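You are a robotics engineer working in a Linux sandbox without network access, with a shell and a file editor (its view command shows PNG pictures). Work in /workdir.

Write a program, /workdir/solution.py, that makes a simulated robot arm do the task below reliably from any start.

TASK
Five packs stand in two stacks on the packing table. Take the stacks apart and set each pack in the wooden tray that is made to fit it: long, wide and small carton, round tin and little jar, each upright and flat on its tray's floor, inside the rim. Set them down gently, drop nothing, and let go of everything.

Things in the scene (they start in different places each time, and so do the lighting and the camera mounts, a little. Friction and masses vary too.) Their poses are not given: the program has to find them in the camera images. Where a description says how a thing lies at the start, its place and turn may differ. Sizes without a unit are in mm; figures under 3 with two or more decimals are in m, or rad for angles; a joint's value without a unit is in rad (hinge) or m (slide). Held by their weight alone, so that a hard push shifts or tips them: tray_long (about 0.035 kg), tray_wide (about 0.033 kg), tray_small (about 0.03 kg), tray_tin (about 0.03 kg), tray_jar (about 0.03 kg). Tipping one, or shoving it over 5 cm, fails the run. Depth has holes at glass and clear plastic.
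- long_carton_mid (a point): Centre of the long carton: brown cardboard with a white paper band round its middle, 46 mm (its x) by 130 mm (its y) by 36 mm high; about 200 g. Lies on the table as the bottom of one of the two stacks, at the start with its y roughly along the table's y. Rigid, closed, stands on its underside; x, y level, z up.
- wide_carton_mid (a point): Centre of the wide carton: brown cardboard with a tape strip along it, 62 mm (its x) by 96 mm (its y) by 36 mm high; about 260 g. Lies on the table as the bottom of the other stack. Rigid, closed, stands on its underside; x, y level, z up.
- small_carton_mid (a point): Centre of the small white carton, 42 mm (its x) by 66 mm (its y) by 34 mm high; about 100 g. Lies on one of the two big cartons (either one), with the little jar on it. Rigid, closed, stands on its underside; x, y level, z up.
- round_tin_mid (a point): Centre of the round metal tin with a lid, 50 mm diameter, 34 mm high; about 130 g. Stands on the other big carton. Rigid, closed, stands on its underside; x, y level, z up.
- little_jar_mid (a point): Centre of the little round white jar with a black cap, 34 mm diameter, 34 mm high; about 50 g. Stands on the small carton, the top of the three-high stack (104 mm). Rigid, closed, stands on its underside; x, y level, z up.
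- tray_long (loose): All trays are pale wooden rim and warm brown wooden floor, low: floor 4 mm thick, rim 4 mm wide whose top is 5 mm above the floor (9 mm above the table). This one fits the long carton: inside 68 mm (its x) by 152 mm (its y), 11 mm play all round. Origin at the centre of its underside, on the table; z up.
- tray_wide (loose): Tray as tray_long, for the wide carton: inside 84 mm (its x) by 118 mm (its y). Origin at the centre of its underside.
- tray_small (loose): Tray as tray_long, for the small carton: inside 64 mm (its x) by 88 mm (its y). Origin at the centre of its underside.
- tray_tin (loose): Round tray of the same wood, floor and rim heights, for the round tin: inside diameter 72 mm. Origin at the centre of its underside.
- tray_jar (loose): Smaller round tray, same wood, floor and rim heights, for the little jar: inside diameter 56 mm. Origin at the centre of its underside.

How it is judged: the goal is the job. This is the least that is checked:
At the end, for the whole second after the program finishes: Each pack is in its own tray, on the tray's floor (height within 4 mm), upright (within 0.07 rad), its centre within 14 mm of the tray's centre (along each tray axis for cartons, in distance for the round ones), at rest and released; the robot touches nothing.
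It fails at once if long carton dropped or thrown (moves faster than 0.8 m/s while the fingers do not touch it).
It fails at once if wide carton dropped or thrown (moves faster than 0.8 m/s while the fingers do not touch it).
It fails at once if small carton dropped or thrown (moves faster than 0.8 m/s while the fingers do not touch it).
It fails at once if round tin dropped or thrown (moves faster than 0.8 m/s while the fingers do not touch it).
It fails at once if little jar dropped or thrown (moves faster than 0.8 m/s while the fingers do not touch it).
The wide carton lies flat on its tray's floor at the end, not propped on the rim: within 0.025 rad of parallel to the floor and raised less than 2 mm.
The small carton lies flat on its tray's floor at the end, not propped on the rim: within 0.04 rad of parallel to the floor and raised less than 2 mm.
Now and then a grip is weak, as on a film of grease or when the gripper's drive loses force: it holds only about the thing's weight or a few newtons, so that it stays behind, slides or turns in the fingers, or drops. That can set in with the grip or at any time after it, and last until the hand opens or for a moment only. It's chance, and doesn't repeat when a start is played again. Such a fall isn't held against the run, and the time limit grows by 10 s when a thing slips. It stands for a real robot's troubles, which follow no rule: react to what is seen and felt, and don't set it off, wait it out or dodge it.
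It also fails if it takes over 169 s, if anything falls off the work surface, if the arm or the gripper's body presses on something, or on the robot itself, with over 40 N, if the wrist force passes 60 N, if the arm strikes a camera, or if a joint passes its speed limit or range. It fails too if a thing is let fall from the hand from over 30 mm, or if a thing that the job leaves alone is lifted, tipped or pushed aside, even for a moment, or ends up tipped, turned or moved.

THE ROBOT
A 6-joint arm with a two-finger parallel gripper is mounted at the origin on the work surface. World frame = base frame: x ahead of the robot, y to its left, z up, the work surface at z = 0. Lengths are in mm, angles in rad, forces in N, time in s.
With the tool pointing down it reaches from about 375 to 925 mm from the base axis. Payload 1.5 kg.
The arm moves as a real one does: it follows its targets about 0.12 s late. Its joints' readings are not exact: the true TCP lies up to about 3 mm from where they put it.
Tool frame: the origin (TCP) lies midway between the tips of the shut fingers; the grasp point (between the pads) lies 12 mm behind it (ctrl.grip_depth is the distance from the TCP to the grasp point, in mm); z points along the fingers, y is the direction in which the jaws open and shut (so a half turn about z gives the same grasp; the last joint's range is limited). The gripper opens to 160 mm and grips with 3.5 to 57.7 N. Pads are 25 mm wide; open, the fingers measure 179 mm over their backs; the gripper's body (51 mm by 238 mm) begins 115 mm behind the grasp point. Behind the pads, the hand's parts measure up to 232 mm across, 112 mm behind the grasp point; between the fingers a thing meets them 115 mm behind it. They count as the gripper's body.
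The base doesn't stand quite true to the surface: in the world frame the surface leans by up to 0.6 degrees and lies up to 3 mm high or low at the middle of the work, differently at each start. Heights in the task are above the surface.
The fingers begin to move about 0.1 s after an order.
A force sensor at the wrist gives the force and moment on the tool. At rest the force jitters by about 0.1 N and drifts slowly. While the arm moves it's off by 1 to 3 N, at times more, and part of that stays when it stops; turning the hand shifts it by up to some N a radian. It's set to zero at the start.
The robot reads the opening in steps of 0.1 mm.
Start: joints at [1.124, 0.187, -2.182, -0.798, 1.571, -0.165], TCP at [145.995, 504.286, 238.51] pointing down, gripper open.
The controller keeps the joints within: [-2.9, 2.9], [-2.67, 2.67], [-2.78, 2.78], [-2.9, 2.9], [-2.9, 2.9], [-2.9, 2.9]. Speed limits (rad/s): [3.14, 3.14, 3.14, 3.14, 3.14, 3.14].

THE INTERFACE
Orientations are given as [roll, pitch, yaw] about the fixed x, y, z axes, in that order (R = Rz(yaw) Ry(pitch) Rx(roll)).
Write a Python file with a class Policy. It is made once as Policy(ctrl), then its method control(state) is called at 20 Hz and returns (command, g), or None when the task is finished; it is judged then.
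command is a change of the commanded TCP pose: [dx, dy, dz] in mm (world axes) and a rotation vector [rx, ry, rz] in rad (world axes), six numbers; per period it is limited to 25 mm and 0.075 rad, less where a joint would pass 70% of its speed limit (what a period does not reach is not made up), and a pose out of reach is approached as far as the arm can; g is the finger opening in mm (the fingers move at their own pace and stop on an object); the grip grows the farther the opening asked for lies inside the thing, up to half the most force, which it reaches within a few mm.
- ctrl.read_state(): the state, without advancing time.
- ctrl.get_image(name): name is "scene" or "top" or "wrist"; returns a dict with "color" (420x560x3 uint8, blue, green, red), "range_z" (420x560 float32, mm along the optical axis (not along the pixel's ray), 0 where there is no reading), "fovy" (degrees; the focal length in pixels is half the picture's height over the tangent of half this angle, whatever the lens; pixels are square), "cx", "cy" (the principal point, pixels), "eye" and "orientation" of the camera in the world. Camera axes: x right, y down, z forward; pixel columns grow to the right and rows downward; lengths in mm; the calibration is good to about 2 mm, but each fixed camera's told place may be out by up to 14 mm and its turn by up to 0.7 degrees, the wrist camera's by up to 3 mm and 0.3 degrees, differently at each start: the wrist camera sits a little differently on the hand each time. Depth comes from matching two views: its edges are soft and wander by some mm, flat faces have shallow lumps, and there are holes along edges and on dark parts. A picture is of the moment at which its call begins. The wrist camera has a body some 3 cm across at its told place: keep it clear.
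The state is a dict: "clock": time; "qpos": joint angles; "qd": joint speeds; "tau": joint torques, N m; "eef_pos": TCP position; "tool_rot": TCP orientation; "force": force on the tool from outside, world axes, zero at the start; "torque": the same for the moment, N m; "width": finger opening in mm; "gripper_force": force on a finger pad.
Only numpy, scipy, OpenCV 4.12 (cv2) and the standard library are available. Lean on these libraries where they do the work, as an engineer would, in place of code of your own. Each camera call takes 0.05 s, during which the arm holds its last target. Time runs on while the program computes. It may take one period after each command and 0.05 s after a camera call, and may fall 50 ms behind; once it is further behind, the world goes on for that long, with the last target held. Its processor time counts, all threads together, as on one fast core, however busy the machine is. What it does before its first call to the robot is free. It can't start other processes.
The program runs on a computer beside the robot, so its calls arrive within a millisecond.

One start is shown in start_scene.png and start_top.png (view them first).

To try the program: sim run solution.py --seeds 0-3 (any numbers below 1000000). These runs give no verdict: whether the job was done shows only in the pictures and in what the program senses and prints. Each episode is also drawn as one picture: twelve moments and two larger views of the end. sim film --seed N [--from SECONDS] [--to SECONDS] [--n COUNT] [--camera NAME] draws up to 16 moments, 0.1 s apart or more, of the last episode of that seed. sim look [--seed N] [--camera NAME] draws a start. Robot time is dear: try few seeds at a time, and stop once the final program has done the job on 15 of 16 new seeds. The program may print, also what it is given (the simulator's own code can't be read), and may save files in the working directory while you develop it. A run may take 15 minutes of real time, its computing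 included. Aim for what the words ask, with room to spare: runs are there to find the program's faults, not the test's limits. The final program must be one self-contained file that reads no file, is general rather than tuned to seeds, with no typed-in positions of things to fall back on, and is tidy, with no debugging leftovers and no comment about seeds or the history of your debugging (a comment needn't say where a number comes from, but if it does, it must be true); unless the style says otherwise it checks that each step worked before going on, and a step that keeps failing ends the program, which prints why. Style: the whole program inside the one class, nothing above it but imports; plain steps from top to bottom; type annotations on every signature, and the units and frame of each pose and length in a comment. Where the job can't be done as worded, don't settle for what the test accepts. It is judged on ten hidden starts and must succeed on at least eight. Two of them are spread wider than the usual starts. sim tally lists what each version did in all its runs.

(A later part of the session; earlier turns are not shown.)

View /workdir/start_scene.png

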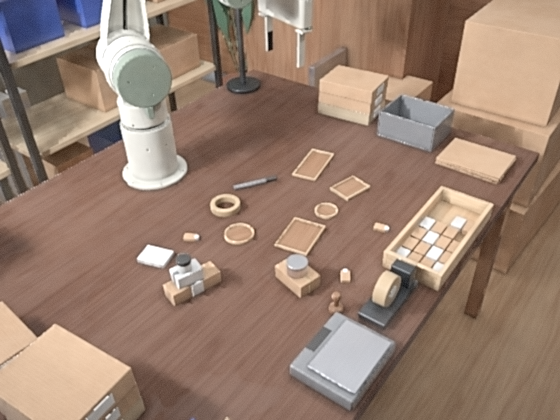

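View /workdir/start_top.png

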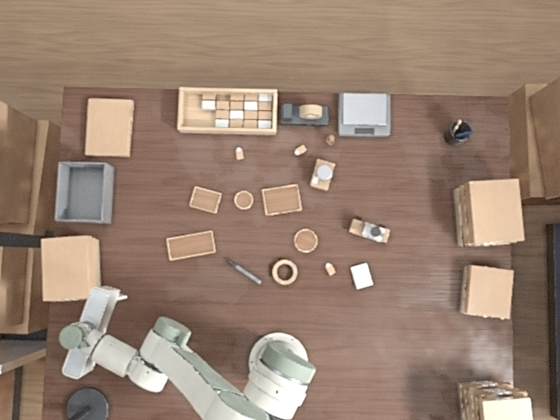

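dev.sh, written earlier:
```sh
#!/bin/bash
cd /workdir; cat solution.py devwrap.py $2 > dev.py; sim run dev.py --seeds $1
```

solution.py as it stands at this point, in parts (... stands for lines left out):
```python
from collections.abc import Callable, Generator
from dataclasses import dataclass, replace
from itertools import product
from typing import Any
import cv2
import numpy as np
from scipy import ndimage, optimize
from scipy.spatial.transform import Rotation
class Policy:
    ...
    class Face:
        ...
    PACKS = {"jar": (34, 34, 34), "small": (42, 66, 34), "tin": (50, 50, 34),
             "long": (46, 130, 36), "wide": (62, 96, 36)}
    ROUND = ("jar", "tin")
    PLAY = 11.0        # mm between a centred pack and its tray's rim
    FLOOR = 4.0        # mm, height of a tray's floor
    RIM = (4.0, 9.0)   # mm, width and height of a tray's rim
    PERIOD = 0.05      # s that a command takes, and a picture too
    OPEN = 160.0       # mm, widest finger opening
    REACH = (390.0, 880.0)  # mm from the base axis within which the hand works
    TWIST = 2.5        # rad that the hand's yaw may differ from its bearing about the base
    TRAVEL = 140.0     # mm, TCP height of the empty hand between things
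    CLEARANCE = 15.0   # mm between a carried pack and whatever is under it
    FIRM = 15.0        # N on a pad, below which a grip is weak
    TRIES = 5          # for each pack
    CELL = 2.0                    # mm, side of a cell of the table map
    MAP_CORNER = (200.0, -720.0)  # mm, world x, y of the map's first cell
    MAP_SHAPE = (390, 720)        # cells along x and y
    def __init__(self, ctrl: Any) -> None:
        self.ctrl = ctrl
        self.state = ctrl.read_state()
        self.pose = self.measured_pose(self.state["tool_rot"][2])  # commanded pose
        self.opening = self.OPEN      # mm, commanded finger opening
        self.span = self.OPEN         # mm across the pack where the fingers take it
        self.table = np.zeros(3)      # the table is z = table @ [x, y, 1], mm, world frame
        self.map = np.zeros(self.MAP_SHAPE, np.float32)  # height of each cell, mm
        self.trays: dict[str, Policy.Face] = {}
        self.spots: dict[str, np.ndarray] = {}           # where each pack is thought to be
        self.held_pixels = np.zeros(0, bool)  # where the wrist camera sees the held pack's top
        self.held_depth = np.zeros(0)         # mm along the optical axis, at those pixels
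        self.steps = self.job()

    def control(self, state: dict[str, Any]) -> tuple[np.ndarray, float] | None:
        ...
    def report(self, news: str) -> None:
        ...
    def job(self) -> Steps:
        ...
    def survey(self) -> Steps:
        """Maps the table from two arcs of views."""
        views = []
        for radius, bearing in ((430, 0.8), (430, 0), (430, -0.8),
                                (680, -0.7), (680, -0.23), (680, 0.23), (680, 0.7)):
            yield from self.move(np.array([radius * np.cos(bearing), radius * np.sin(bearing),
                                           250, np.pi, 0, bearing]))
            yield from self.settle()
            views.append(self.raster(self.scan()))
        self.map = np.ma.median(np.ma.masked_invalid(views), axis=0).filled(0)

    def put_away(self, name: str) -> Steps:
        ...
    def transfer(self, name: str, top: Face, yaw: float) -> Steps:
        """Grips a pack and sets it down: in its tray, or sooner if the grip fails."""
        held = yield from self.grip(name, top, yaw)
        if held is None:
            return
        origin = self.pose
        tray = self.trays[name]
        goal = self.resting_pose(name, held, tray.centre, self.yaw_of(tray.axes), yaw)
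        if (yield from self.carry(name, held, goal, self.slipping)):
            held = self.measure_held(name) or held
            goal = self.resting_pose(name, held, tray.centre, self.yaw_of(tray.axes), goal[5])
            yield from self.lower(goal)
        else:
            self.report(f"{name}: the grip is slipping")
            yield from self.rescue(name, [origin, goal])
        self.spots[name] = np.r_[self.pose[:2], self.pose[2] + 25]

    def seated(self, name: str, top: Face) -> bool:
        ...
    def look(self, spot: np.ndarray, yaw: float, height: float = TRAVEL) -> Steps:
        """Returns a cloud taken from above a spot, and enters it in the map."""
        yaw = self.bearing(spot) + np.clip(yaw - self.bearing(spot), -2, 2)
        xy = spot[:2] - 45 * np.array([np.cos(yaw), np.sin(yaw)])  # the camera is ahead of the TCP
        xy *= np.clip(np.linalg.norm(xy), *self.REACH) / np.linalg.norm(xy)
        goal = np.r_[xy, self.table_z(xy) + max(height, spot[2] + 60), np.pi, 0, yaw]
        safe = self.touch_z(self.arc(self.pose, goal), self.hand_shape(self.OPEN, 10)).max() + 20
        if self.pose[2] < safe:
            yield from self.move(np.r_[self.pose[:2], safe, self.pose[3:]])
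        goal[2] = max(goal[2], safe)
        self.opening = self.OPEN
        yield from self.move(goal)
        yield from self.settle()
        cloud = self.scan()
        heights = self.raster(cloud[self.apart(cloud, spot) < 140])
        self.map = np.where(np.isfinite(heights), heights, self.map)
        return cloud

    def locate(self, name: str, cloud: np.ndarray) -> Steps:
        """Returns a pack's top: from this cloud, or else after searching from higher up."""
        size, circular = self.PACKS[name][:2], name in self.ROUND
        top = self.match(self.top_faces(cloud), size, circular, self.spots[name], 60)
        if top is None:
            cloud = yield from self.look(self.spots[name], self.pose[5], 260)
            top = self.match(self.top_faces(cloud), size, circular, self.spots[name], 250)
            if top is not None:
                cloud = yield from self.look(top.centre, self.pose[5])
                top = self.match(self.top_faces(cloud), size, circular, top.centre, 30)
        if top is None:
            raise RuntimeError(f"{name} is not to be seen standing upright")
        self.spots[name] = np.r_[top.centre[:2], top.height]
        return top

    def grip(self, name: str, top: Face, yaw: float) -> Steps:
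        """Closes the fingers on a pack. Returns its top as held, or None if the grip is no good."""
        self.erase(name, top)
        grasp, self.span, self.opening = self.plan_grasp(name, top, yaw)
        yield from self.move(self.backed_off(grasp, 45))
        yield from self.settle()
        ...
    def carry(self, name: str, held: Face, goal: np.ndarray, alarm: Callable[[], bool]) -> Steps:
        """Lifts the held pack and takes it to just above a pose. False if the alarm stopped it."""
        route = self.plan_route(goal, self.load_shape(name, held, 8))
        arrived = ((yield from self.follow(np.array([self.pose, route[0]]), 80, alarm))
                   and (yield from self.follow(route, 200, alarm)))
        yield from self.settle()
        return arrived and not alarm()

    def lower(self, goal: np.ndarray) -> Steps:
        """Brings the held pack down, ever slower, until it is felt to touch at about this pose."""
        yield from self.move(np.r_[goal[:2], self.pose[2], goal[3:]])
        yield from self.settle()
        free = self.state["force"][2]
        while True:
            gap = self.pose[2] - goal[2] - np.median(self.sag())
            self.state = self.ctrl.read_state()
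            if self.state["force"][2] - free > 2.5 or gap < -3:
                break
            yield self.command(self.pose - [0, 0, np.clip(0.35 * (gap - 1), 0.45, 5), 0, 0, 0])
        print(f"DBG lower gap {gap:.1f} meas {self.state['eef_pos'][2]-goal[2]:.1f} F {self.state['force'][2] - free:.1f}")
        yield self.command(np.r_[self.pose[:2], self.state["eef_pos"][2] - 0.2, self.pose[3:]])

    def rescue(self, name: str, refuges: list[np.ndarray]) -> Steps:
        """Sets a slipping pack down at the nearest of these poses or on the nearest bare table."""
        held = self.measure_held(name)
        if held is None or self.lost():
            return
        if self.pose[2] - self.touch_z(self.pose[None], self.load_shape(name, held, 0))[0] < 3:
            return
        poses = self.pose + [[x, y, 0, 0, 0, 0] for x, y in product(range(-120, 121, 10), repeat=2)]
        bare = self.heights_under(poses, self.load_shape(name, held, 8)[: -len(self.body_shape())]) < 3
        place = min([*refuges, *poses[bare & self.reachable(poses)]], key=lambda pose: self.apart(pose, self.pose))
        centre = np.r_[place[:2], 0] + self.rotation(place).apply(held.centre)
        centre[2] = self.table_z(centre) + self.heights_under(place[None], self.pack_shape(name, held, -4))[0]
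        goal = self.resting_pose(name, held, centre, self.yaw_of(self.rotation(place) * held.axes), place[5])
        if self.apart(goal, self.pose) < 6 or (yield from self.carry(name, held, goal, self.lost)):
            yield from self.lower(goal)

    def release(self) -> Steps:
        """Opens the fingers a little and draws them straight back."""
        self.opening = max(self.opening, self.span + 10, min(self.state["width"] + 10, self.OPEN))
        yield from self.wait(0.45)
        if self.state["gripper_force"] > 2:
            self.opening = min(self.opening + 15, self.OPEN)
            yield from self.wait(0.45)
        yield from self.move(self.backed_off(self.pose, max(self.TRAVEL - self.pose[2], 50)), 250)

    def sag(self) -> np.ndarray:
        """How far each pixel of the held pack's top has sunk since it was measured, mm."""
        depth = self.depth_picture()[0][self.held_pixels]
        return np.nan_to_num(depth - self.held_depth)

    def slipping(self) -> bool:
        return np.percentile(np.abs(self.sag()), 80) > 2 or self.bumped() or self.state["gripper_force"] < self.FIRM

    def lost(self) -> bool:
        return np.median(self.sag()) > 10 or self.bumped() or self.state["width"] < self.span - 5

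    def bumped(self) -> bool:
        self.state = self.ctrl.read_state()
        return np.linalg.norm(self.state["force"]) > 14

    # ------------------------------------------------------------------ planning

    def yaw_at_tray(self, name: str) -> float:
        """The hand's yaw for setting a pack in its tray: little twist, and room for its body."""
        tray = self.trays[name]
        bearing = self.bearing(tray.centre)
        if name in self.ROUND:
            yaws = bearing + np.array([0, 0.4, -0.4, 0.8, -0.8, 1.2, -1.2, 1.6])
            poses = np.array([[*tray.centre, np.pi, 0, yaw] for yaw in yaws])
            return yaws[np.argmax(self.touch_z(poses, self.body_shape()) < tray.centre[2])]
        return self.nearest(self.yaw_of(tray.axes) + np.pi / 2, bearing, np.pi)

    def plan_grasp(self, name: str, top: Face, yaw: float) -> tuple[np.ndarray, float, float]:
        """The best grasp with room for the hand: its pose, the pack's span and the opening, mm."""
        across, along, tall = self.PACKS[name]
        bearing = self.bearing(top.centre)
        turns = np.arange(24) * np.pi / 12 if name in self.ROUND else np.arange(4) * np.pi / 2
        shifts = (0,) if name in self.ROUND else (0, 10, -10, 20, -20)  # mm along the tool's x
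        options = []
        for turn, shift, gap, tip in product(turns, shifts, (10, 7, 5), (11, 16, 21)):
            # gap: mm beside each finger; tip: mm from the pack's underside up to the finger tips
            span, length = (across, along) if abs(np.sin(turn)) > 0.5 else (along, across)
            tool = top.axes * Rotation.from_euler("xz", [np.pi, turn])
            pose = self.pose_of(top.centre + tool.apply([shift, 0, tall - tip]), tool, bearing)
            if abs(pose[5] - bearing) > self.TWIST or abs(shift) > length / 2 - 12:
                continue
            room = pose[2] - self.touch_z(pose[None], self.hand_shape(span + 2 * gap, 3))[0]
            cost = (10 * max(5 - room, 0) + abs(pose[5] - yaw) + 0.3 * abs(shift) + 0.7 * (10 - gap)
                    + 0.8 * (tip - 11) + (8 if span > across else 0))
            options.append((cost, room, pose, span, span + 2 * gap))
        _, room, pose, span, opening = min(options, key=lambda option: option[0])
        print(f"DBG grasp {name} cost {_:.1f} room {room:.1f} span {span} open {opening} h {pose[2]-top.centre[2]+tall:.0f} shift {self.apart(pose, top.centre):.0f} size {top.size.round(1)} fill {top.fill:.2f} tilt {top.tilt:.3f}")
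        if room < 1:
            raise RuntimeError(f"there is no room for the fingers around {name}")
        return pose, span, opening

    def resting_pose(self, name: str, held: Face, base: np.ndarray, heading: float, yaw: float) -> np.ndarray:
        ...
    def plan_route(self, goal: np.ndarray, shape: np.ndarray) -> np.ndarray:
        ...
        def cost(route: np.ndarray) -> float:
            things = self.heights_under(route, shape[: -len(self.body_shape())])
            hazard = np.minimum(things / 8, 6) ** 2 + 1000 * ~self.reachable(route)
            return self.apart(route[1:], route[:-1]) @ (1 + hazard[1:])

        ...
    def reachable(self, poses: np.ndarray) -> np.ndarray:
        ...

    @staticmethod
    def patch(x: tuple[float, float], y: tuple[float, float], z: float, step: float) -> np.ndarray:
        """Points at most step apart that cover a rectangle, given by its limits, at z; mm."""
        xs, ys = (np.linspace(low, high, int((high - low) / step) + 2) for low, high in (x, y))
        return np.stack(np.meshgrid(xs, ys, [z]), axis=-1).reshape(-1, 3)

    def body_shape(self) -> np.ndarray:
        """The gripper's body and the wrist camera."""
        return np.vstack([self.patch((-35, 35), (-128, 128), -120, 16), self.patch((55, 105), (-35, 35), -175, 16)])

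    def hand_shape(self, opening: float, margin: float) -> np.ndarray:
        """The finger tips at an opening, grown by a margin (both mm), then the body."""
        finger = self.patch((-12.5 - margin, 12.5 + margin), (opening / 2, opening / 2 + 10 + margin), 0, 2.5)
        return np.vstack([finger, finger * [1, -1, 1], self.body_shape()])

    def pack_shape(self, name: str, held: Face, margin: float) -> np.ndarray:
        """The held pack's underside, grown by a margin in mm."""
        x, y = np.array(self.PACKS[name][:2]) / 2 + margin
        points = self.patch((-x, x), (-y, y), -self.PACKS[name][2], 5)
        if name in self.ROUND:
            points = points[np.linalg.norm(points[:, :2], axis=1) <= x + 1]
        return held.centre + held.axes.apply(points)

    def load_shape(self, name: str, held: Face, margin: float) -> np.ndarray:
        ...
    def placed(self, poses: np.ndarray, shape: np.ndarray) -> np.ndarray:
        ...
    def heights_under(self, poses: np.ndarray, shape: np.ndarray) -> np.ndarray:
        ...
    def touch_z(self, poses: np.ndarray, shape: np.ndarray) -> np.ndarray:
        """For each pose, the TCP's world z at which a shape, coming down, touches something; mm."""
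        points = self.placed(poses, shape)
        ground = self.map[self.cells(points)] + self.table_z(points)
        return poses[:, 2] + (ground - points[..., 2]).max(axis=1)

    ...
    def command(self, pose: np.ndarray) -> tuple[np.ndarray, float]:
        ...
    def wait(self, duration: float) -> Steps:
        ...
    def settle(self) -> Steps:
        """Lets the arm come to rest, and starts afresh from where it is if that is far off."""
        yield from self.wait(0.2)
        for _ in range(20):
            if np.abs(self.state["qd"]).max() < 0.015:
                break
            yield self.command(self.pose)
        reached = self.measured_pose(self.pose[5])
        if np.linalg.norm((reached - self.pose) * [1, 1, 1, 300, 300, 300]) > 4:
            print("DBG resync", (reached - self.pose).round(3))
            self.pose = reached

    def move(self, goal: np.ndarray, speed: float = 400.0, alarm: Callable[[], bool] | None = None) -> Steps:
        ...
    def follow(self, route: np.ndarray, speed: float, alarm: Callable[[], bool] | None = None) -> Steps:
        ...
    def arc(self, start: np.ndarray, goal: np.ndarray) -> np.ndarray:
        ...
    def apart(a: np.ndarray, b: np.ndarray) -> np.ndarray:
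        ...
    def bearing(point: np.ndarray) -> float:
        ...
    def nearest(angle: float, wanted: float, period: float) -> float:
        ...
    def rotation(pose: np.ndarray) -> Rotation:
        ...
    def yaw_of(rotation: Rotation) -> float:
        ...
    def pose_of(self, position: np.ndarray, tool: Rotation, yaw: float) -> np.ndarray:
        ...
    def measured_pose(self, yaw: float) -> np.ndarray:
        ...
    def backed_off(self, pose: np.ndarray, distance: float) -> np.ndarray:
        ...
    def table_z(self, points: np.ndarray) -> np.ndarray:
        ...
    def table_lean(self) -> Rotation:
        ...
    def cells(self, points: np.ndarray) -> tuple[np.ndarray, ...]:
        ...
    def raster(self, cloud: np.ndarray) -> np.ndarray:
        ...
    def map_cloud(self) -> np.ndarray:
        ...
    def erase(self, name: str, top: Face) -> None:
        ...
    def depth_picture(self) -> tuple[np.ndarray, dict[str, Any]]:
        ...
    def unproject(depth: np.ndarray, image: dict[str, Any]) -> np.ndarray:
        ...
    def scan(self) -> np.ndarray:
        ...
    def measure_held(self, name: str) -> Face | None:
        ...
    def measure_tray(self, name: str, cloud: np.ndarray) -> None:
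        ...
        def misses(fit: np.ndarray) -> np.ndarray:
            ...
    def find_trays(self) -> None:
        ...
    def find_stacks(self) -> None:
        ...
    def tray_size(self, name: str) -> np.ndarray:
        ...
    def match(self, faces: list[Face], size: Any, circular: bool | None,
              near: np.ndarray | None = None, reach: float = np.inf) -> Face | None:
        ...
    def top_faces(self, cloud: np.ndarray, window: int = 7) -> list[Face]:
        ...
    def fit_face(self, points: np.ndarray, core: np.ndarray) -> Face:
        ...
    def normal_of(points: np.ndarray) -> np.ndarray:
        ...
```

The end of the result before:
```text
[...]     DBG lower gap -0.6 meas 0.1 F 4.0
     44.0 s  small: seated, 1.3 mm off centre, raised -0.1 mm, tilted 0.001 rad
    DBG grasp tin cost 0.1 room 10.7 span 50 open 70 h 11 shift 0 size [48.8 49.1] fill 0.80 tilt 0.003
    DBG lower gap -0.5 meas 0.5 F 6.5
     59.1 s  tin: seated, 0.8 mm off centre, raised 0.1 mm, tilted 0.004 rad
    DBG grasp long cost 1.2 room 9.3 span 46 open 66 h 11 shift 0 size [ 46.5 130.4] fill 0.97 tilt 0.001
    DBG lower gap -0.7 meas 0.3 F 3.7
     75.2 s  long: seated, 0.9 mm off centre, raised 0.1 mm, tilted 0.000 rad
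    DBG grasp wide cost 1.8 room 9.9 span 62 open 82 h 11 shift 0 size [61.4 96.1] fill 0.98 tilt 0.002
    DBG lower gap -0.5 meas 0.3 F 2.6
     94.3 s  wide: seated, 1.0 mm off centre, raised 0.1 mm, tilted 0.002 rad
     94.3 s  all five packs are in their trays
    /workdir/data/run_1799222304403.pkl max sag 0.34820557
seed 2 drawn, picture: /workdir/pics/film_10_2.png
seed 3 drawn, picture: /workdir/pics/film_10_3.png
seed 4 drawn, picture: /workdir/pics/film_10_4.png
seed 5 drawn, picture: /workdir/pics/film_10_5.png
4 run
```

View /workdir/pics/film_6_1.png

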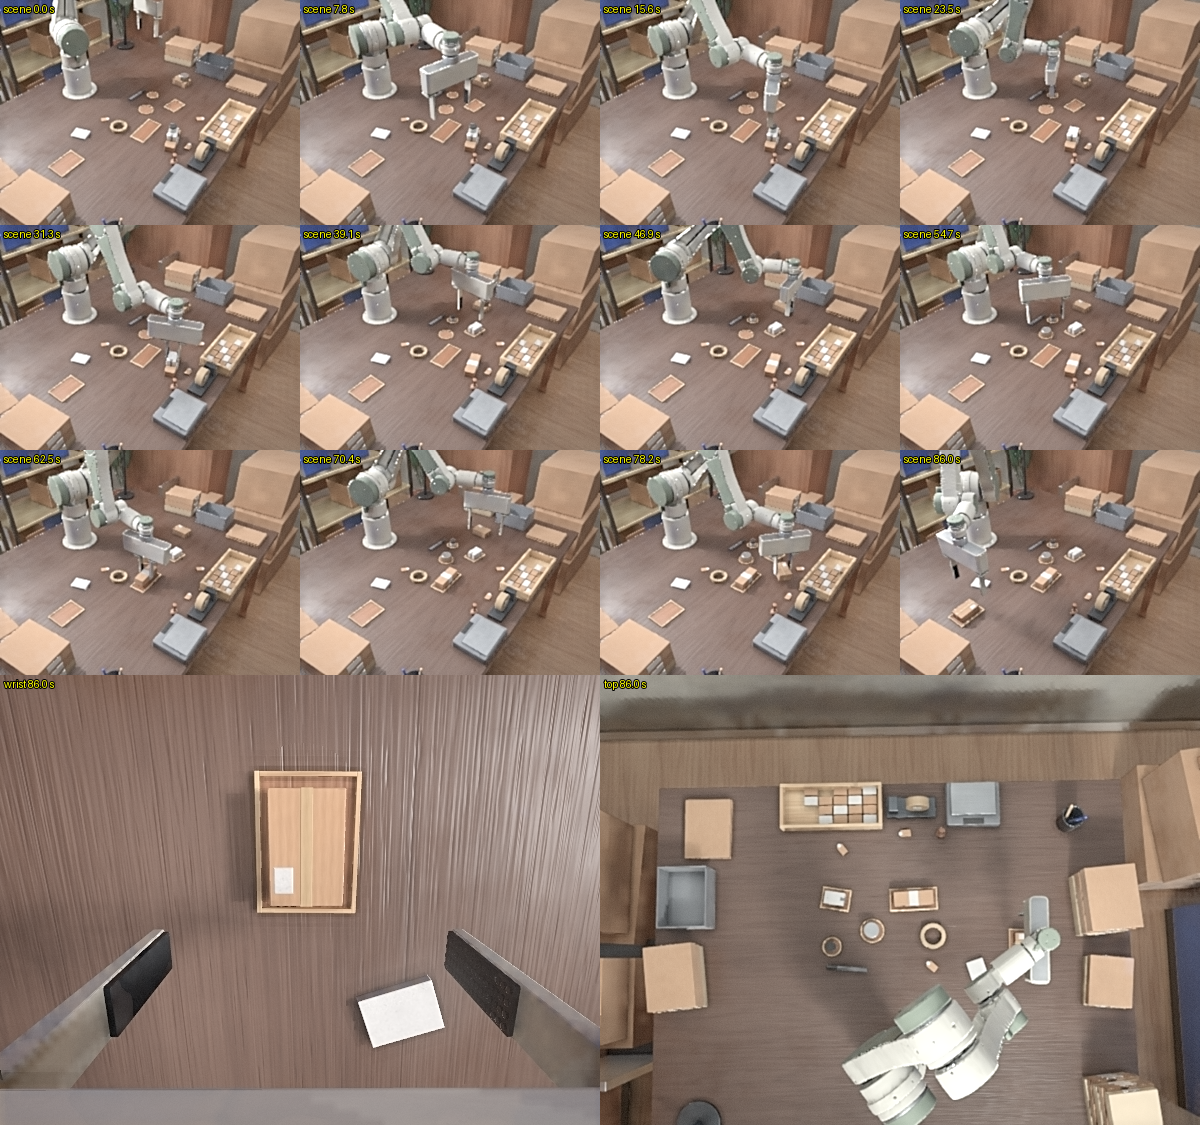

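```bash
cd /workdir; python3 - <<'E'
import pickle,numpy as np
np.set_printoptions(precision=1,suppress=True,linewidth=200)
log,p=pickle.load(open('data/run_1799222290501.pkl','rb'))
for s in log:
    if 1.2<s['clock']<2.4 or 26<s['clock']<28.2 or 19.5<s['clock']<22.8: print(f"{s['clock']:.2f}",s['cmd'][:3],s['eef_pos']-s['cmd'][:3],round(abs(s['qd']).max(),3),s['force'],np.array(s.get('sag',[])))
E
```

```text
1.25 [299.6 308.5 250. ] [1.1 2.3 2.5] 0.059 [ 0.5 -0.2  0.2] []
1.30 [299.6 308.5 250. ] [1.2 1.7 2.2] 0.011 [0.3 0.3 0.3] []
1.35 [299.6 308.5 250. ] [1.  1.7 2. ] 0.007 [ 0.1  0.4 -0.1] []
1.40 [299.6 308.5 250. ] [1.  1.8 2.1] 0.006 [0.1 0.7 0.2] []
1.45 [299.6 308.5 250. ] [1.  1.7 1.9] 0.008 [0.6 0.4 0.2] []
1.55 [299.7 308.3 250. ] [0.8 1.7 1.5] 0.005 [0.  0.5 0.1] []
1.60 [300.4 307.6 250. ] [-0.   2.4  1.4] 0.003 [-0.2  0.6  0.2] []
1.65 [302.2 305.8 250. ] [-1.9  4.2  1.3] 0.013 [-0.4  0.4  0.1] []
1.70 [305.6 302.5 250. ] [-4.7  7.   1.3] 0.071 [-0.8  1.  -0.3] []
1.75 [310.5 297.4 250. ] [-8.  10.4  1.3] 0.153 [-0.4  0.7 -0.1] []
1.80 [317.1 290.3 250. ] [-11.6  14.4   1.2] 0.258 [-0.7  1.3 -0.1] []
1.85 [325.2 281.3 250. ] [-14.8  18.5   1.2] 0.37 [-0.5  2.  -0.1] []
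1.90 [334.2 270.5 250. ] [-17.6  22.7   1.2] 0.478 [-0.5  2.   0.3] []
1.95 [343.8 258.2 250. ] [-19.5  26.4   1.2] 0.582 [-1.   1.7  0.8] []
2.00 [353.3 245.  250. ] [-20.2  29.4   1.3] 0.666 [-0.3  1.2  0.7] []
2.05 [362.4 231.4 250. ] [-19.9  31.2   1.3] 0.724 [-0.2  1.7  0.5] []
2.10 [371.  217.4 250. ] [-18.9  32.3   1.3] 0.753 [-0.2  0.6  0.5] []
2.15 [379.  203.1 250. ] [-17.7  33.    1.3] 0.763 [-0.2  2.   0.2] []
2.20 [386.5 188.5 250. ] [-16.4  33.7   1.3] 0.765 [0.5 1.  0.3] []
2.25 [393.4 173.6 250. ] [-15.2  34.2   1.2] 0.765 [0.  0.3 0. ] []
2.30 [399.7 158.5 250. ] [-13.9  34.7   1.1] 0.763 [ 0.4  1.2 -0.4] []
2.35 [405.5 143.1 250. ] [-12.6  35.2   1.1] 0.763 [ 1.3  0.9 -0.5] []
19.59 [437.8 -37.2  33.6] [-12.4 -22.9  -2. ] 0.484 [ 2.7  3.1 -0.9] [0.  0.3]
19.69 [442.  -23.6  33.5] [ -7.8 -19.7  -1.6] 0.448 [ 2.2  2.6 -1. ] [0.  0.3]
19.79 [444.  -15.5  33.5] [ -4.2 -12.8  -1.1] 0.34 [ 1.   2.7 -1.1] [-0.   0.3]
19.89 [444.7 -12.6  33.4] [-2.6 -5.5 -1.2] 0.195 [ 1.2  1.9 -0.6] [0.  0.3]
19.99 [444.8 -12.4  33.4] [-2.1 -1.1 -1.4] 0.067 [ 0.7  1.  -0.8] []
20.04 [444.8 -12.4  33.4] [-2.  -0.1 -1.4] 0.035 [ 0.5  1.2 -0.9] []
20.09 [444.8 -12.4  33.4] [-2.  -0.1 -1.5] 0.017 [ 0.2  0.5 -0.8] []
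20.14 [444.8 -12.4  33.4] [-2.  -0.1 -1.5] 0.009 [ 0.3  0.9 -0.7] []
20.19 [444.8 -12.4  33.4] [-2.  -0.1 -1.5] 0.004 [ 0.1  0.8 -0.8] [0.  0.3]
20.34 [444.4 -12.3  33.4] [-1.6 -0.1 -1.4] 0.007 [ 0.2  0.7 -0.6] []
20.39 [444.3 -12.3  33.4] [-1.6  0.  -1.5] 0.04 [ 0.4  0.8 -0.7] []
20.44 [444.3 -12.3  33.4] [-1.8  0.2 -1.5] 0.029 [ 0.4  1.1 -0.7] []
20.49 [444.3 -12.3  33.4] [-1.8  0.4 -1.3] 0.011 [ 0.2  1.1 -0.5] []
20.54 [444.3 -12.3  33.4] [-1.7  0.4 -1.2] 0.004 [ 0.2  0.8 -0.5] []
20.59 [444.3 -12.3  33.4] [-1.7  0.5 -1.2] 0.003 [ 0.4  0.8 -0.5] [0.  0.3]
20.69 [444.3 -12.3  28.4] [-1.8  0.5  3.7] 0.005 [ 0.4  0.9 -0.6] [-0.   0.3]
20.79 [444.3 -12.3  23.6] [-0.8  0.5  6.1] 0.194 [ 0.7  1.  -0.5] [0.  0.3]
20.89 [444.3 -12.3  20.5] [-1.5  0.7  3.4] 0.212 [ 1.2  1.5 -1.4] [0.  0.3]
20.99 [444.3 -12.3  18.5] [-2.3  0.8  1. ] 0.129 [ 0.8  1.4 -1.2] [0.  0.3]
21.09 [444.3 -12.3  17.2] [-2.1  0.7  0.1] 0.073 [ 0.4  1.  -0.8] [-0.   0.3]
21.19 [444.3 -12.3  16.3] [-1.8  0.6 -0.2] 0.046 [ 0.3  1.1 -0.6] [-0.   0.3]
21.29 [444.3 -12.3  15.7] [-1.7  0.6 -0.4] 0.031 [ 0.1  0.8 -0.2] [0.  0.3]
21.39 [444.3 -12.3  15.3] [-1.7  0.6 -0.6] 0.021 [ 0.2  1.1 -0.4] [0.  0.3]
21.49 [444.3 -12.3  14.8] [-1.7  0.5 -0.6] 0.019 [ 0.1  1.2 -0.4] [-0.   0.3]
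21.59 [444.3 -12.3  14.4] [-1.3  0.5 -0.3] 0.026 [-0.8  1.2  3.6] [0.  0.3]
21.69 [444.3 -12.3  13.9] [-0.8  0.4  0.2] 0.023 [-1.5  1.3  7.6] []
21.74 [444.3 -12.3  13.9] [-0.6  0.4  0.2] 0.035 [-1.9  1.5  9. ] []
21.79 [444.3 -12.3  13.9] [-0.4  0.3  0.2] 0.02 [-1.9  1.4 10.9] []
21.84 [444.3 -12.3  13.9] [-1.1  0.4 -0.8] 0.043 [-0.1  1.2 -0.7] []
21.89 [444.3 -12.3  13.9] [-1.6  0.4 -1.2] 0.019 [-0.7  0.7 -0.6] []
21.94 [444.3 -12.3  13.9] [-1.2  0.5 -1. ] 0.005 [0.6 0.7 0.5] []
21.99 [444.3 -12.3  13.9] [-1.5  0.5 -1.2] 0.008 [-0.2  1.   0. ] []
22.04 [444.3 -12.3  13.9] [-1.4  0.5 -1.1] 0.007 [0.6 1.2 0. ] []
22.09 [444.3 -12.3  13.9] [-1.4  0.5 -1.1] 0.005 [0.5 0.9 0.1] []
22.14 [444.3 -12.3  13.9] [-1.5  0.5 -1.2] 0.007 [ 0.3  0.9 -0. ] []
22.19 [444.3 -12.3  14. ] [-1.5  0.5 -1.4] 0.002 [0.4 1.  0.2] []
22.24 [444.3 -12.3  14.9] [-1.6  0.5 -2.3] 0.01 [0.4 1.1 0.1] []
22.29 [444.4 -12.3  17.2] [-1.9  0.6 -4.7] 0.054 [ 0.6  0.8 -0.2] []
22.34 [444.4 -12.3  21.3] [-2.3  0.6 -8.5] 0.125 [ 0.3  0.9 -1.1] []
22.39 [444.4 -12.3  27.4] [ -2.5   0.6 -13. ] 0.235 [ 0.9  1.  -0.9] []
22.44 [444.5 -12.2  35.7] [ -3.    0.6 -17.6] 0.396 [ 0.3  1.4 -1.7] []
22.49 [444.6 -12.2  45.8] [ -3.3   0.7 -22.2] 0.565 [ 0.3  1.3 -1.2] []
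22.54 [444.6 -12.1  57.4] [ -3.6   0.6 -26.1] 0.738 [ 0.5  1.4 -1.7] []
22.59 [444.7 -12.   69.7] [ -3.6   0.6 -28.8] 0.894 [ 0.4  0.9 -2.1] []
22.64 [444.8 -12.   82.2] [ -3.5   0.5 -30. ] 1.011 [ 0.4  1.1 -0.7] []
22.69 [444.9 -11.9  94.6] [ -3.2   0.4 -29.9] 1.076 [ 0.8  0.4 -0.7] []
22.74 [445.  -11.9 106.3] [ -3.3   0.5 -28.9] 1.107 [-0.7  0.7  0.6] []
22.79 [445.  -11.8 116.7] [ -3.6   0.7 -26.7] 1.102 [-0.8  1.4  0.5] []
26.04 [695.6  49.3 138.1] [-3.4  0.2 -4.3] 0.015 [0.6 0.1 0.2] []
26.09 [695.6  49.3 138.1] [-3.4  0.2 -4. ] 0.012 [ 0.2 -0.1 -0.2] []
26.14 [695.6  49.3 138.1] [-3.2  0.3 -3.4] 0.014 [ 0.4  0.4 -0.1] []
26.24 [692.4  49.3 134.7] [0.8 0.3 1.2] 0.008 [ 0.3 -0.   0. ] []
26.29 [692.   48.1 134.7] [1.4 1.5 1.5] 0.006 [ 0.4 -0.  -0.3] []
26.34 [691.   45.2 134.7] [2.3 4.4 1.6] 0.023 [ 0.1  0.1 -0.5] []
26.39 [689.3  39.8 134.8] [4.  9.7 1.9] 0.058 [ 0.3  1.  -0.5] []
26.44 [686.5  31.6 134.9] [ 6.2 16.   2.1] 0.106 [0.5 1.7 0.1] []
26.49 [682.5  20.5 135. ] [ 8.6 22.2  2.2] 0.19 [0.1 2.2 0. ] []
26.54 [677.2   6.8 135.2] [11.1 27.9  2. ] 0.282 [ 0.9  1.8 -0.2] []
26.59 [670.6  -9.1 135.4] [13.7 32.9  1.8] 0.374 [ 1.2  1.7 -0.1] []
26.64 [662.9 -26.4 135.6] [16.4 36.6  1.7] 0.453 [ 1.2  1.1 -0. ] []
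26.69 [654.3 -44.2 135.8] [18.9 38.7  1.8] 0.516 [2.4 0.6 0.2] []
26.74 [645.  -61.9 136.1] [20.9 39.2  2. ] 0.565 [ 1.7  0.7 -0.4] []
26.79 [635.2 -79.3 136.3] [22.4 38.6  2.1] 0.595 [ 1.1  0.1 -0. ] []
26.84 [624.8 -96.3 136.6] [23.7 37.5  2.2] 0.605 [ 0.9 -0.3 -0.2] []
26.89 [ 613.8 -112.9  136.8] [24.9 36.5  2.4] 0.609 [-0.5  0.3  0.7] []
26.94 [ 602.3 -129.2  137. ] [26.2 35.5  2.5] 0.616 [ 0.4 -0.2 -0.2] []
26.99 [ 590.2 -145.1  137.3] [27.4 34.5  2.7] 0.622 [0.5 0.5 0.5] []
27.04 [ 577.6 -160.5  137.5] [28.7 33.5  2.8] 0.629 [ 0.4  0.  -0.2] []
27.09 [ 564.4 -175.5  137.8] [29.9 32.5  2.9] 0.636 [ 0.7 -0.3  0. ] []
27.14 [ 550.7 -190.   138. ] [31.2 31.4  3. ] 0.645 [-0.5  1.  -0.4] []
27.19 [ 536.5 -203.9  138.3] [32.3 30.2  3.1] 0.653 [ 0.3  1.2 -0.3] []
27.24 [ 521.8 -217.4  138.6] [33.5 29.   3.2] 0.661 [ 0.3 -0.1  0.2] []
27.29 [ 506.8 -230.1  138.8] [34.4 27.6  3.3] 0.672 [0.4 0.6 0. ] []
27.34 [ 492.2 -241.5  139.1] [34.4 25.4  3.4] 0.676 [ 1.2 -0.2 -0.4] []
27.39 [ 478.9 -251.2  139.3] [32.9 22.3  3.5] 0.665 [ 0.  -0.4 -0.5] []
27.44 [ 467.4 -259.1  139.5] [29.7 18.5  3.6] 0.626 [-0.7 -0.9 -1.1] []
27.49 [ 458.3 -265.   139.6] [25.2 14.4  3.7] 0.56 [-0.5 -1.4 -0. ] []
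27.54 [ 451.7 -269.2  139.7] [19.9 10.2  3.8] 0.471 [-1.1 -0.8  0.2] []
27.59 [ 447.5 -271.7  139.8] [14.4  6.4  3.9] 0.367 [-1.6 -1.1  0.3] []
27.64 [ 445.3 -273.   139.8] [9.3 3.1 4. ] 0.259 [-2.  -1.6 -0. ] []
27.69 [ 444.6 -273.4  139.9] [5.4 0.7 4.1] 0.15 [-1.3 -1.4  0.3] []
27.74 [ 444.5 -273.5  139.9] [ 3.1 -0.5  4. ] 0.078 [-0.7 -0.7  0.1] []
27.79 [ 444.5 -273.5  139.9] [ 2.3 -0.7  3.7] 0.038 [-0.2 -0.3 -0.3] []
27.84 [ 444.5 -273.5  139.9] [ 2.2 -0.4  3.5] 0.017 [ 0.  -0.1 -0. ] []
27.89 [ 444.5 -273.5  139.9] [ 2.4 -0.3  3.6] 0.011 [0.2 0.4 0.4] []
27.94 [ 444.5 -273.5  139.9] [ 2.3 -0.5  3.5] 0.009 [ 0.1 -0.4  0.3] []
28.04 [ 446.8 -273.9  143.3] [-0.4  0.4 -0.6] 0.007 [ 0.  -0.1 -0.1] []
28.09 [ 446.9 -273.6  143. ] [-0.6  0.2 -0.6] 0.006 [-0.1  0.  -0.1] []
28.14 [ 447.  -272.8  142.2] [-0.7 -0.4  0. ] 0.063 [ 0.1  0.  -0.1] []
28.19 [ 447.1 -271.4  140.8] [-0.7 -1.6  1.2] 0.14 [ 0.1 -0.2  0.1] []
```

```bash
cd /workdir; python3 - <<'E'
s=open('solution.py').read()
def between(a,b,new):
    global s
    i=s.index(a);j=s.index(b,i);s=s[:i]+new+s[j:]
def rep(a,b):
    global s
    assert s.count(a)==1,a
    s=s.replace(a,b)
rep('''            yield from self.settle()
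            views.append''','''            yield from self.settle()
            if not views:  # the servos take up the arm's sag slowly, once it has begun to move
                yield from self.wait(1.5)
                self.pose = self.measured_pose(bearing)
            views.append''')
rep('''        if np.linalg.norm((reached - self.pose) * [1, 1, 1, 300, 300, 300]) > 4:''','''        if np.linalg.norm((reached - self.pose)[:3]) > 12:''')
rep("yield from self.rescue(name, [origin, goal])","yield from self.rescue(name, held, [origin, goal])")
between("    def locate(","    def grip(",'''    def locate(self, name: str, cloud: np.ndarray) -> Steps:
        """Returns a pack's top, from this cloud of its spot or from further looks if it has strayed."""
        size, circular, spot = self.PACKS[name][:2], name in self.ROUND, self.spots[name]
        top = self.match(self.top_faces(cloud), size, circular, spot, 100)
        if top is None:
            cloud = yield from self.look(spot, self.pose[5], 280)
            top = self.match(self.top_faces(cloud), size, circular, spot, 300)
        if top is not None and (self.apart(top.centre, spot) > 25 or self.pose[2] > 250):
            cloud = yield from self.look(top.centre, self.pose[5])
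            top = self.match(self.top_faces(cloud), size, circular, top.centre, 30)
        if top is None:
            raise RuntimeError(f"{name} is not to be seen standing upright")
        self.spots[name] = np.r_[top.centre[:2], top.height]
        return top

''')
between("    def lower(","    def release(",'''    def lower(self, goal: np.ndarray) -> Steps:
        """Brings the held pack down, ever slower, until it is felt to touch at about this pose."""
        yield from self.move(np.r_[goal[:2], self.pose[2], goal[3:]])
        yield from self.settle()
        free = self.state["force"][2]
        droop = self.pose[2] - self.state["eef_pos"][2]
        while True:
            gap = self.pose[2] - droop - goal[2] - np.median(self.sag())
            self.state = self.ctrl.read_state()
            if self.state["force"][2] - free > 2 or gap < -3:
                break
            yield self.command(self.pose - [0, 0, np.clip(0.35 * (gap - 1.5), 0.4, 5), 0, 0, 0])
        print(f"DBG lower gap {gap:.1f} droop {droop:.1f} meas {self.state['eef_pos'][2]-goal[2]:.1f} F {self.state['force'][2] - free:.1f}")
        yield self.command(self.pose + [0, 0, 0.5, 0, 0, 0])  # takes back what the arm's lag added

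    def rescue(self, name: str, held: Face, refuges: list[np.ndarray]) -> Steps:
        """Sets a slipping pack down at the nearest of these poses or on the nearest bare table."""
        if self.empty():
            return
        held = self.measure_held(name) or held
        poses = self.pose + [[x, y, 0, 0, 0, 0] for x, y in product(range(-120, 121, 10), repeat=2)]
        bare = self.heights_under(poses, self.load_shape(name, held, 8)) < 3
        goal = min([*refuges, *poses[bare & self.reachable(poses)]], key=lambda pose: self.apart(pose, self.pose))
        print("DBG rescue", (goal - self.pose).round(2))
        if self.apart(goal, self.pose) > 6:
            yield from self.carry(name, held, goal, self.losing)
            held = self.measure_held(name) or held
        if not self.empty():
            touch = self.touch_z(self.pose[None], self.load_shape(name, held, -2))[0]
            yield from self.lower(np.r_[self.pose[:2], touch, self.pose[3:]])

''')
between("    def slipping(","    # ------------------------------------------------------------------ planning",'''    def slipping(self) -> bool:
        """Whether the held pack has moved in the fingers, or they have lost their force."""
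        return np.percentile(np.abs(self.sag()), 80) > 2 or self.bumped() or self.state["gripper_force"] < self.FIRM

    def losing(self) -> bool:
        """Whether the held pack has slid too far to be carried any further."""
        return np.median(self.sag()) > 10 or self.bumped() or self.empty()

    def empty(self) -> bool:
        return self.state["width"] < self.span - 7

    def bumped(self) -> bool:
        self.state = self.ctrl.read_state()
        return np.linalg.norm(self.state["force"]) > 14

''')
# body handled inside touch_z only
rep("self.heights_under(route, shape[: -len(self.body_shape())])","self.heights_under(route, shape)")
rep('''        """The finger tips at an opening, grown by a margin (both mm), then the body."""''','''        """The finger tips at an opening, grown by a margin; both mm."""''')
rep("return np.vstack([finger, finger * [1, -1, 1], self.body_shape()])","return np.vstack([finger, finger * [1, -1, 1]])")
rep("def hand_shape","def finger_shape");s=s.replace("self.hand_shape","self.finger_shape")
between("    def body_shape(","    def finger_shape(","")
rep('''        """For each pose, the TCP's world z at which a shape, coming down, touches something; mm."""
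        points = self.placed(poses, shape)''','''        """For each pose, the TCP's world z, mm, at which a shape or the hand's body touches down."""
        points = self.placed(poses, np.vstack([shape, self.body]))''')
rep("self.touch_z(poses, self.body_shape())","self.touch_z(poses, self.body)")
rep('''        self.steps = self.job()''','''        self.body = np.vstack([self.patch((-35, 35), (-128, 128), -120, 16),   # shape of the gripper's body
                               self.patch((55, 105), (-35, 35), -175, 16)])    # and of the wrist camera
        self.steps = self.job()''')
rep('''            if name in self.ROUND:
                return np.linalg.norm(local, axis=1) - half[0]
''','''            if name in self.ROUND:
                return np.linalg.norm(rim - fit[:2], axis=1) - half[0]
''')
open('solution.py','w').write(s)
E
cat > inject.py <<'E'

_Base2 = Policy
class Policy(_Base2):
    """Opens the fingers briefly during some carries, to exercise the recovery."""
    def __init__(s, ctrl):
        s._rng=np.random.default_rng(); s._t=None; s._n=0; s._seen=set(); super().__init__(ctrl)
    def carry(s, name, held, goal, alarm):
        if name not in s._seen and s._rng.random()<0.7:
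            s._t=s.state['clock']+s._rng.uniform(0.3,1.2+s.apart(goal,s.pose)/200); s._k=int(s._rng.choice([1,1,2,6])); s._d=s._rng.choice([0.1,0.5,1.5])
        s._seen.add(name)
        r=yield from super().carry(name,held,goal,alarm); s._t=None; return r
    def control(s, st):
        r=super().control(st)
        if r is None: return r
        if s._t is not None and st['clock']>s._t:
            s._t=None; s._n=s._k; s._w=st['width']+s._d; print(f"INJECT {st['clock']:.1f} k {s._k} d {s._d} z {st['eef_pos'][2]:.0f}")
        if s._n>0:
            s._n-=1; return r[0],max(r[1],s._w)
        return r
E
./dev.sh 6-8 inject.py | grep -v "DBG \(held\|tray\)"
```

```text
seed 6: ran (111.58 s, 0.78 s of it while the program computed)
  peaks (forces smoothed over 0.04 s; joint_speed as a share of its limit): {'wrist_N': 7.75, 'joint_speed': 0.44}
  printed:
    DBG grasp jar cost 0.0 room 10.6 span 34 open 54 h 11 shift 0 size [32.1 33.5] fill 0.82 tilt 0.007
    DBG lower gap 0.2 droop -0.5 meas 0.4 F 2.4
     26.7 s  jar: seated, 0.9 mm off centre, raised 0.2 mm, tilted 0.008 rad
    DBG grasp small cost 0.9 room 11.3 span 42 open 62 h 11 shift 0 size [41.5 67.2] fill 0.96 tilt 0.002
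    DBG lower gap 0.1 droop -0.3 meas 0.3 F 2.1
     40.3 s  small: seated, 1.1 mm off centre, raised -0.0 mm, tilted 0.001 rad
    DBG grasp tin cost 0.0 room 10.6 span 50 open 70 h 11 shift 0 size [48.7 49. ] fill 0.81 tilt 0.001
    INJECT 48.2 k 1 d 1.5 z 39
     48.6 s  tin: the grip is slipping
     50.8 s  tin: seated, 1.8 mm off centre, raised 0.2 mm, tilted 0.003 rad
    DBG grasp long cost 0.7 room 10.5 span 46 open 66 h 11 shift 0 size [ 45.6 129.3] fill 0.98 tilt 0.001
    INJECT 58.0 k 2 d 0.1 z 43
     58.6 s  long: the grip is slipping
    DBG rescue [-43.19 -11.63 -33.63  -0.    -0.     0.08]
    DBG lower gap 23.3 droop -0.0 meas 28.5 F 2.1
    DBG grasp long cost 0.7 room 10.4 span 46 open 66 h 11 shift 0 size [ 45.8 129.7] fill 0.97 tilt 0.000
    DBG lower gap -0.7 droop 0.3 meas 0.2 F 2.8
     74.5 s  long: seated, 0.8 mm off centre, raised 0.1 mm, tilted 0.001 rad
    DBG grasp wide cost 2.5 room 10.1 span 62 open 82 h 11 shift 0 size [61.6 96.5] fill 0.97 tilt 0.003
    INJECT 83.3 k 1 d 0.5 z 28
     83.8 s  wide: the grip is slipping
    DBG rescue [0. 0. 0. 0. 0. 0.]
    DBG lower gap -1.0 droop -0.6 meas -0.3 F 5.2
    DBG grasp wide cost 2.3 room 10.3 span 62 open 82 h 11 shift 0 size [61.  96.1] fill 0.98 tilt 0.002
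    DBG lower gap 14.7 droop 0.1 meas 19.8 F 2.2
    104.2 s  wide: seated, 3.8 mm off centre, raised 0.1 mm, tilted 0.002 rad
    106.2 s  jar: seated, 1.7 mm off centre, raised 0.2 mm, tilted 0.006 rad
    107.5 s  tin: seated, 1.6 mm off centre, raised 0.1 mm, tilted 0.001 rad
    110.1 s  small: seated, 2.0 mm off centre, raised -0.1 mm, tilted 0.001 rad
    110.1 s  all five packs are in their trays
    /workdir/data/run_1799222539584.pkl max sag 22.943207
seed 7: ran (124.75 s, 0.8 s of it while the program computed)
  peaks (forces smoothed over 0.04 s; joint_speed as a share of its limit): {'wrist_N': 6.16, 'joint_speed': 0.44}
  printed:
    DBG grasp jar cost 0.0 room 36.2 span 34 open 54 h 11 shift 0 size [32.4 33.3] fill 0.81 tilt 0.006
    INJECT 20.6 k 2 d 1.5 z 47
     21.1 s  jar: the grip is slipping
     23.2 s  jar: seated, 0.9 mm off centre, raised -0.0 mm, tilted 0.012 rad
    DBG grasp small cost 1.2 room 26.0 span 42 open 62 h 11 shift 0 size [42. 67.] fill 0.95 tilt 0.002
    INJECT 30.7 k 1 d 1.5 z 53
     31.1 s  small: the grip is slipping
    DBG grasp small cost 1.2 room 26.1 span 42 open 62 h 11 shift 0 size [41.2 67.4] fill 0.95 tilt 0.001
    DBG lower gap -1.6 droop 0.2 meas -0.3 F 3.1
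     47.3 s  small: seated, 1.3 mm off centre, raised -0.2 mm, tilted 0.002 rad
    DBG grasp tin cost 0.0 room 10.4 span 50 open 70 h 11 shift 0 size [48.6 49. ] fill 0.80 tilt 0.002
    INJECT 54.6 k 1 d 1.5 z 73
     55.1 s  tin: the grip is slipping
    DBG grasp tin cost 0.0 room 10.4 span 50 open 70 h 11 shift 0 size [46.7 46.8] fill 0.80 tilt 0.004
    DBG lower gap -0.7 droop -0.4 meas -0.3 F 2.2
     68.4 s  tin: seated, 0.2 mm off centre, raised -0.1 mm, tilted 0.003 rad
    DBG grasp long cost 1.5 room 8.1 span 46 open 66 h 11 shift 0 size [ 46.  128.6] fill 0.98 tilt 0.001
    INJECT 76.4 k 1 d 0.5 z 37
     77.0 s  long: the grip is slipping
    DBG rescue [0. 0. 0. 0. 0. 0.]
    DBG lower gap -2.1 droop 0.2 meas -1.2 F 3.7
    DBG grasp long cost 1.2 room 9.5 span 46 open 66 h 11 shift 0 size [ 46.3 128.7] fill 0.97 tilt 0.002
    DBG lower gap -1.1 droop 0.2 meas -0.3 F 2.1
     95.3 s  long: seated, 0.3 mm off centre, raised -0.1 mm, tilted 0.001 rad
    DBG grasp wide cost 0.2 room 10.4 span 62 open 82 h 11 shift 0 size [62.7 95.1] fill 0.97 tilt 0.001
    INJECT 103.5 k 1 d 1.5 z 36
    104.0 s  wide: the grip is slipping
    DBG grasp wide cost 0.2 room 10.4 span 62 open 82 h 11 shift 0 size [61.4 95.7] fill 0.98 tilt 0.001
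    DBG lower gap -0.8 droop 0.0 meas -0.0 F 2.3
    119.8 s  wide: seated, 1.0 mm off centre, raised -0.0 mm, tilted 0.001 rad
    122.0 s  jar: seated, 1.4 mm off centre, raised -0.0 mm, tilted 0.005 rad
    123.3 s  tin: seated, 0.5 mm off centre, raised -0.1 mm, tilted 0.001 rad
    123.3 s  all five packs are in their trays
    /workdir/data/run_1799222548985.pkl max sag 9.95195
seed 8: ran (112.19 s, 0.39 s of it while the program computed)
  peaks (forces smoothed over 0.04 s; joint_speed as a share of its limit): {'wrist_N': 6.28, 'joint_speed': 0.43}
  printed:
    DBG grasp jar cost 0.0 room 10.4 span 34 open 54 h 11 shift 0 size [32.6 33.4] fill 0.81 tilt 0.002
    INJECT 19.1 k 2 d 0.1 z 98
     19.6 s  jar: the grip is slipping
    DBG rescue [-30.85  -5.25 -16.44   0.    -0.    -0.  ]
    DBG lower gap -0.3 droop -0.4 meas 0.1 F 4.0
    DBG grasp jar cost 0.0 room 10.8 span 34 open 54 h 11 shift 0 size [32.3 32.8] fill 0.82 tilt 0.007
    DBG lower gap -0.6 droop 0.1 meas 0.4 F 4.4
     34.6 s  jar: seated, 0.9 mm off centre, raised 0.2 mm, tilted 0.009 rad
    DBG grasp small cost 0.5 room 10.4 span 42 open 62 h 11 shift 0 size [41.3 66. ] fill 0.96 tilt 0.002
    DBG lower gap -0.4 droop -0.3 meas 0.2 F 3.3
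     50.2 s  small: seated, 0.8 mm off centre, raised -0.1 mm, tilted 0.000 rad
    DBG grasp tin cost 0.0 room 10.8 span 50 open 70 h 11 shift 0 size [48.4 49.1] fill 0.80 tilt 0.003
    INJECT 57.5 k 2 d 1.5 z 69
     58.0 s  tin: the grip is slipping
    DBG grasp tin cost 0.0 room 10.5 span 50 open 70 h 11 shift 0 size [47.8 48.5] fill 0.81 tilt 0.001
    DBG lower gap -0.3 droop 0.0 meas 0.5 F 2.8
     69.7 s  tin: seated, 0.2 mm off centre, raised 0.1 mm, tilted 0.001 rad
    DBG grasp long cost 2.2 room 10.3 span 46 open 66 h 11 shift 0 size [ 46.5 129.8] fill 0.97 tilt 0.000
    INJECT 79.3 k 6 d 0.5 z 25
     79.8 s  long: the grip is slipping
    DBG rescue [0. 0. 0. 0. 0. 0.]
    DBG lower gap -1.7 droop 0.0 meas -1.0 F 3.7
    DBG grasp long cost 1.7 room 9.9 span 46 open 66 h 11 shift 0 size [ 46.9 130.2] fill 0.97 tilt 0.002
    DBG lower gap -1.1 droop 0.2 meas 0.1 F 3.4
     97.8 s  long: seated, 0.6 mm off centre, raised 0.1 mm, tilted 0.001 rad
    DBG grasp wide cost 0.6 room 10.4 span 62 open 82 h 11 shift 0 size [61.7 96. ] fill 0.98 tilt 0.002
    DBG lower gap -0.7 droop 0.5 meas 0.3 F 2.2
    110.7 s  wide: seated, 1.0 mm off centre, raised 0.1 mm, tilted 0.003 rad
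    110.7 s  all five packs are in their trays
    /workdir/data/run_1799222584035.pkl max sag 1.6009002
seed 6 drawn, picture: /workdir/pics/film_13_6.png
seed 7 drawn, picture: /workdir/pics/film_13_7.png
seed 8 drawn, picture: /workdir/pics/film_13_8.png
3 run
```

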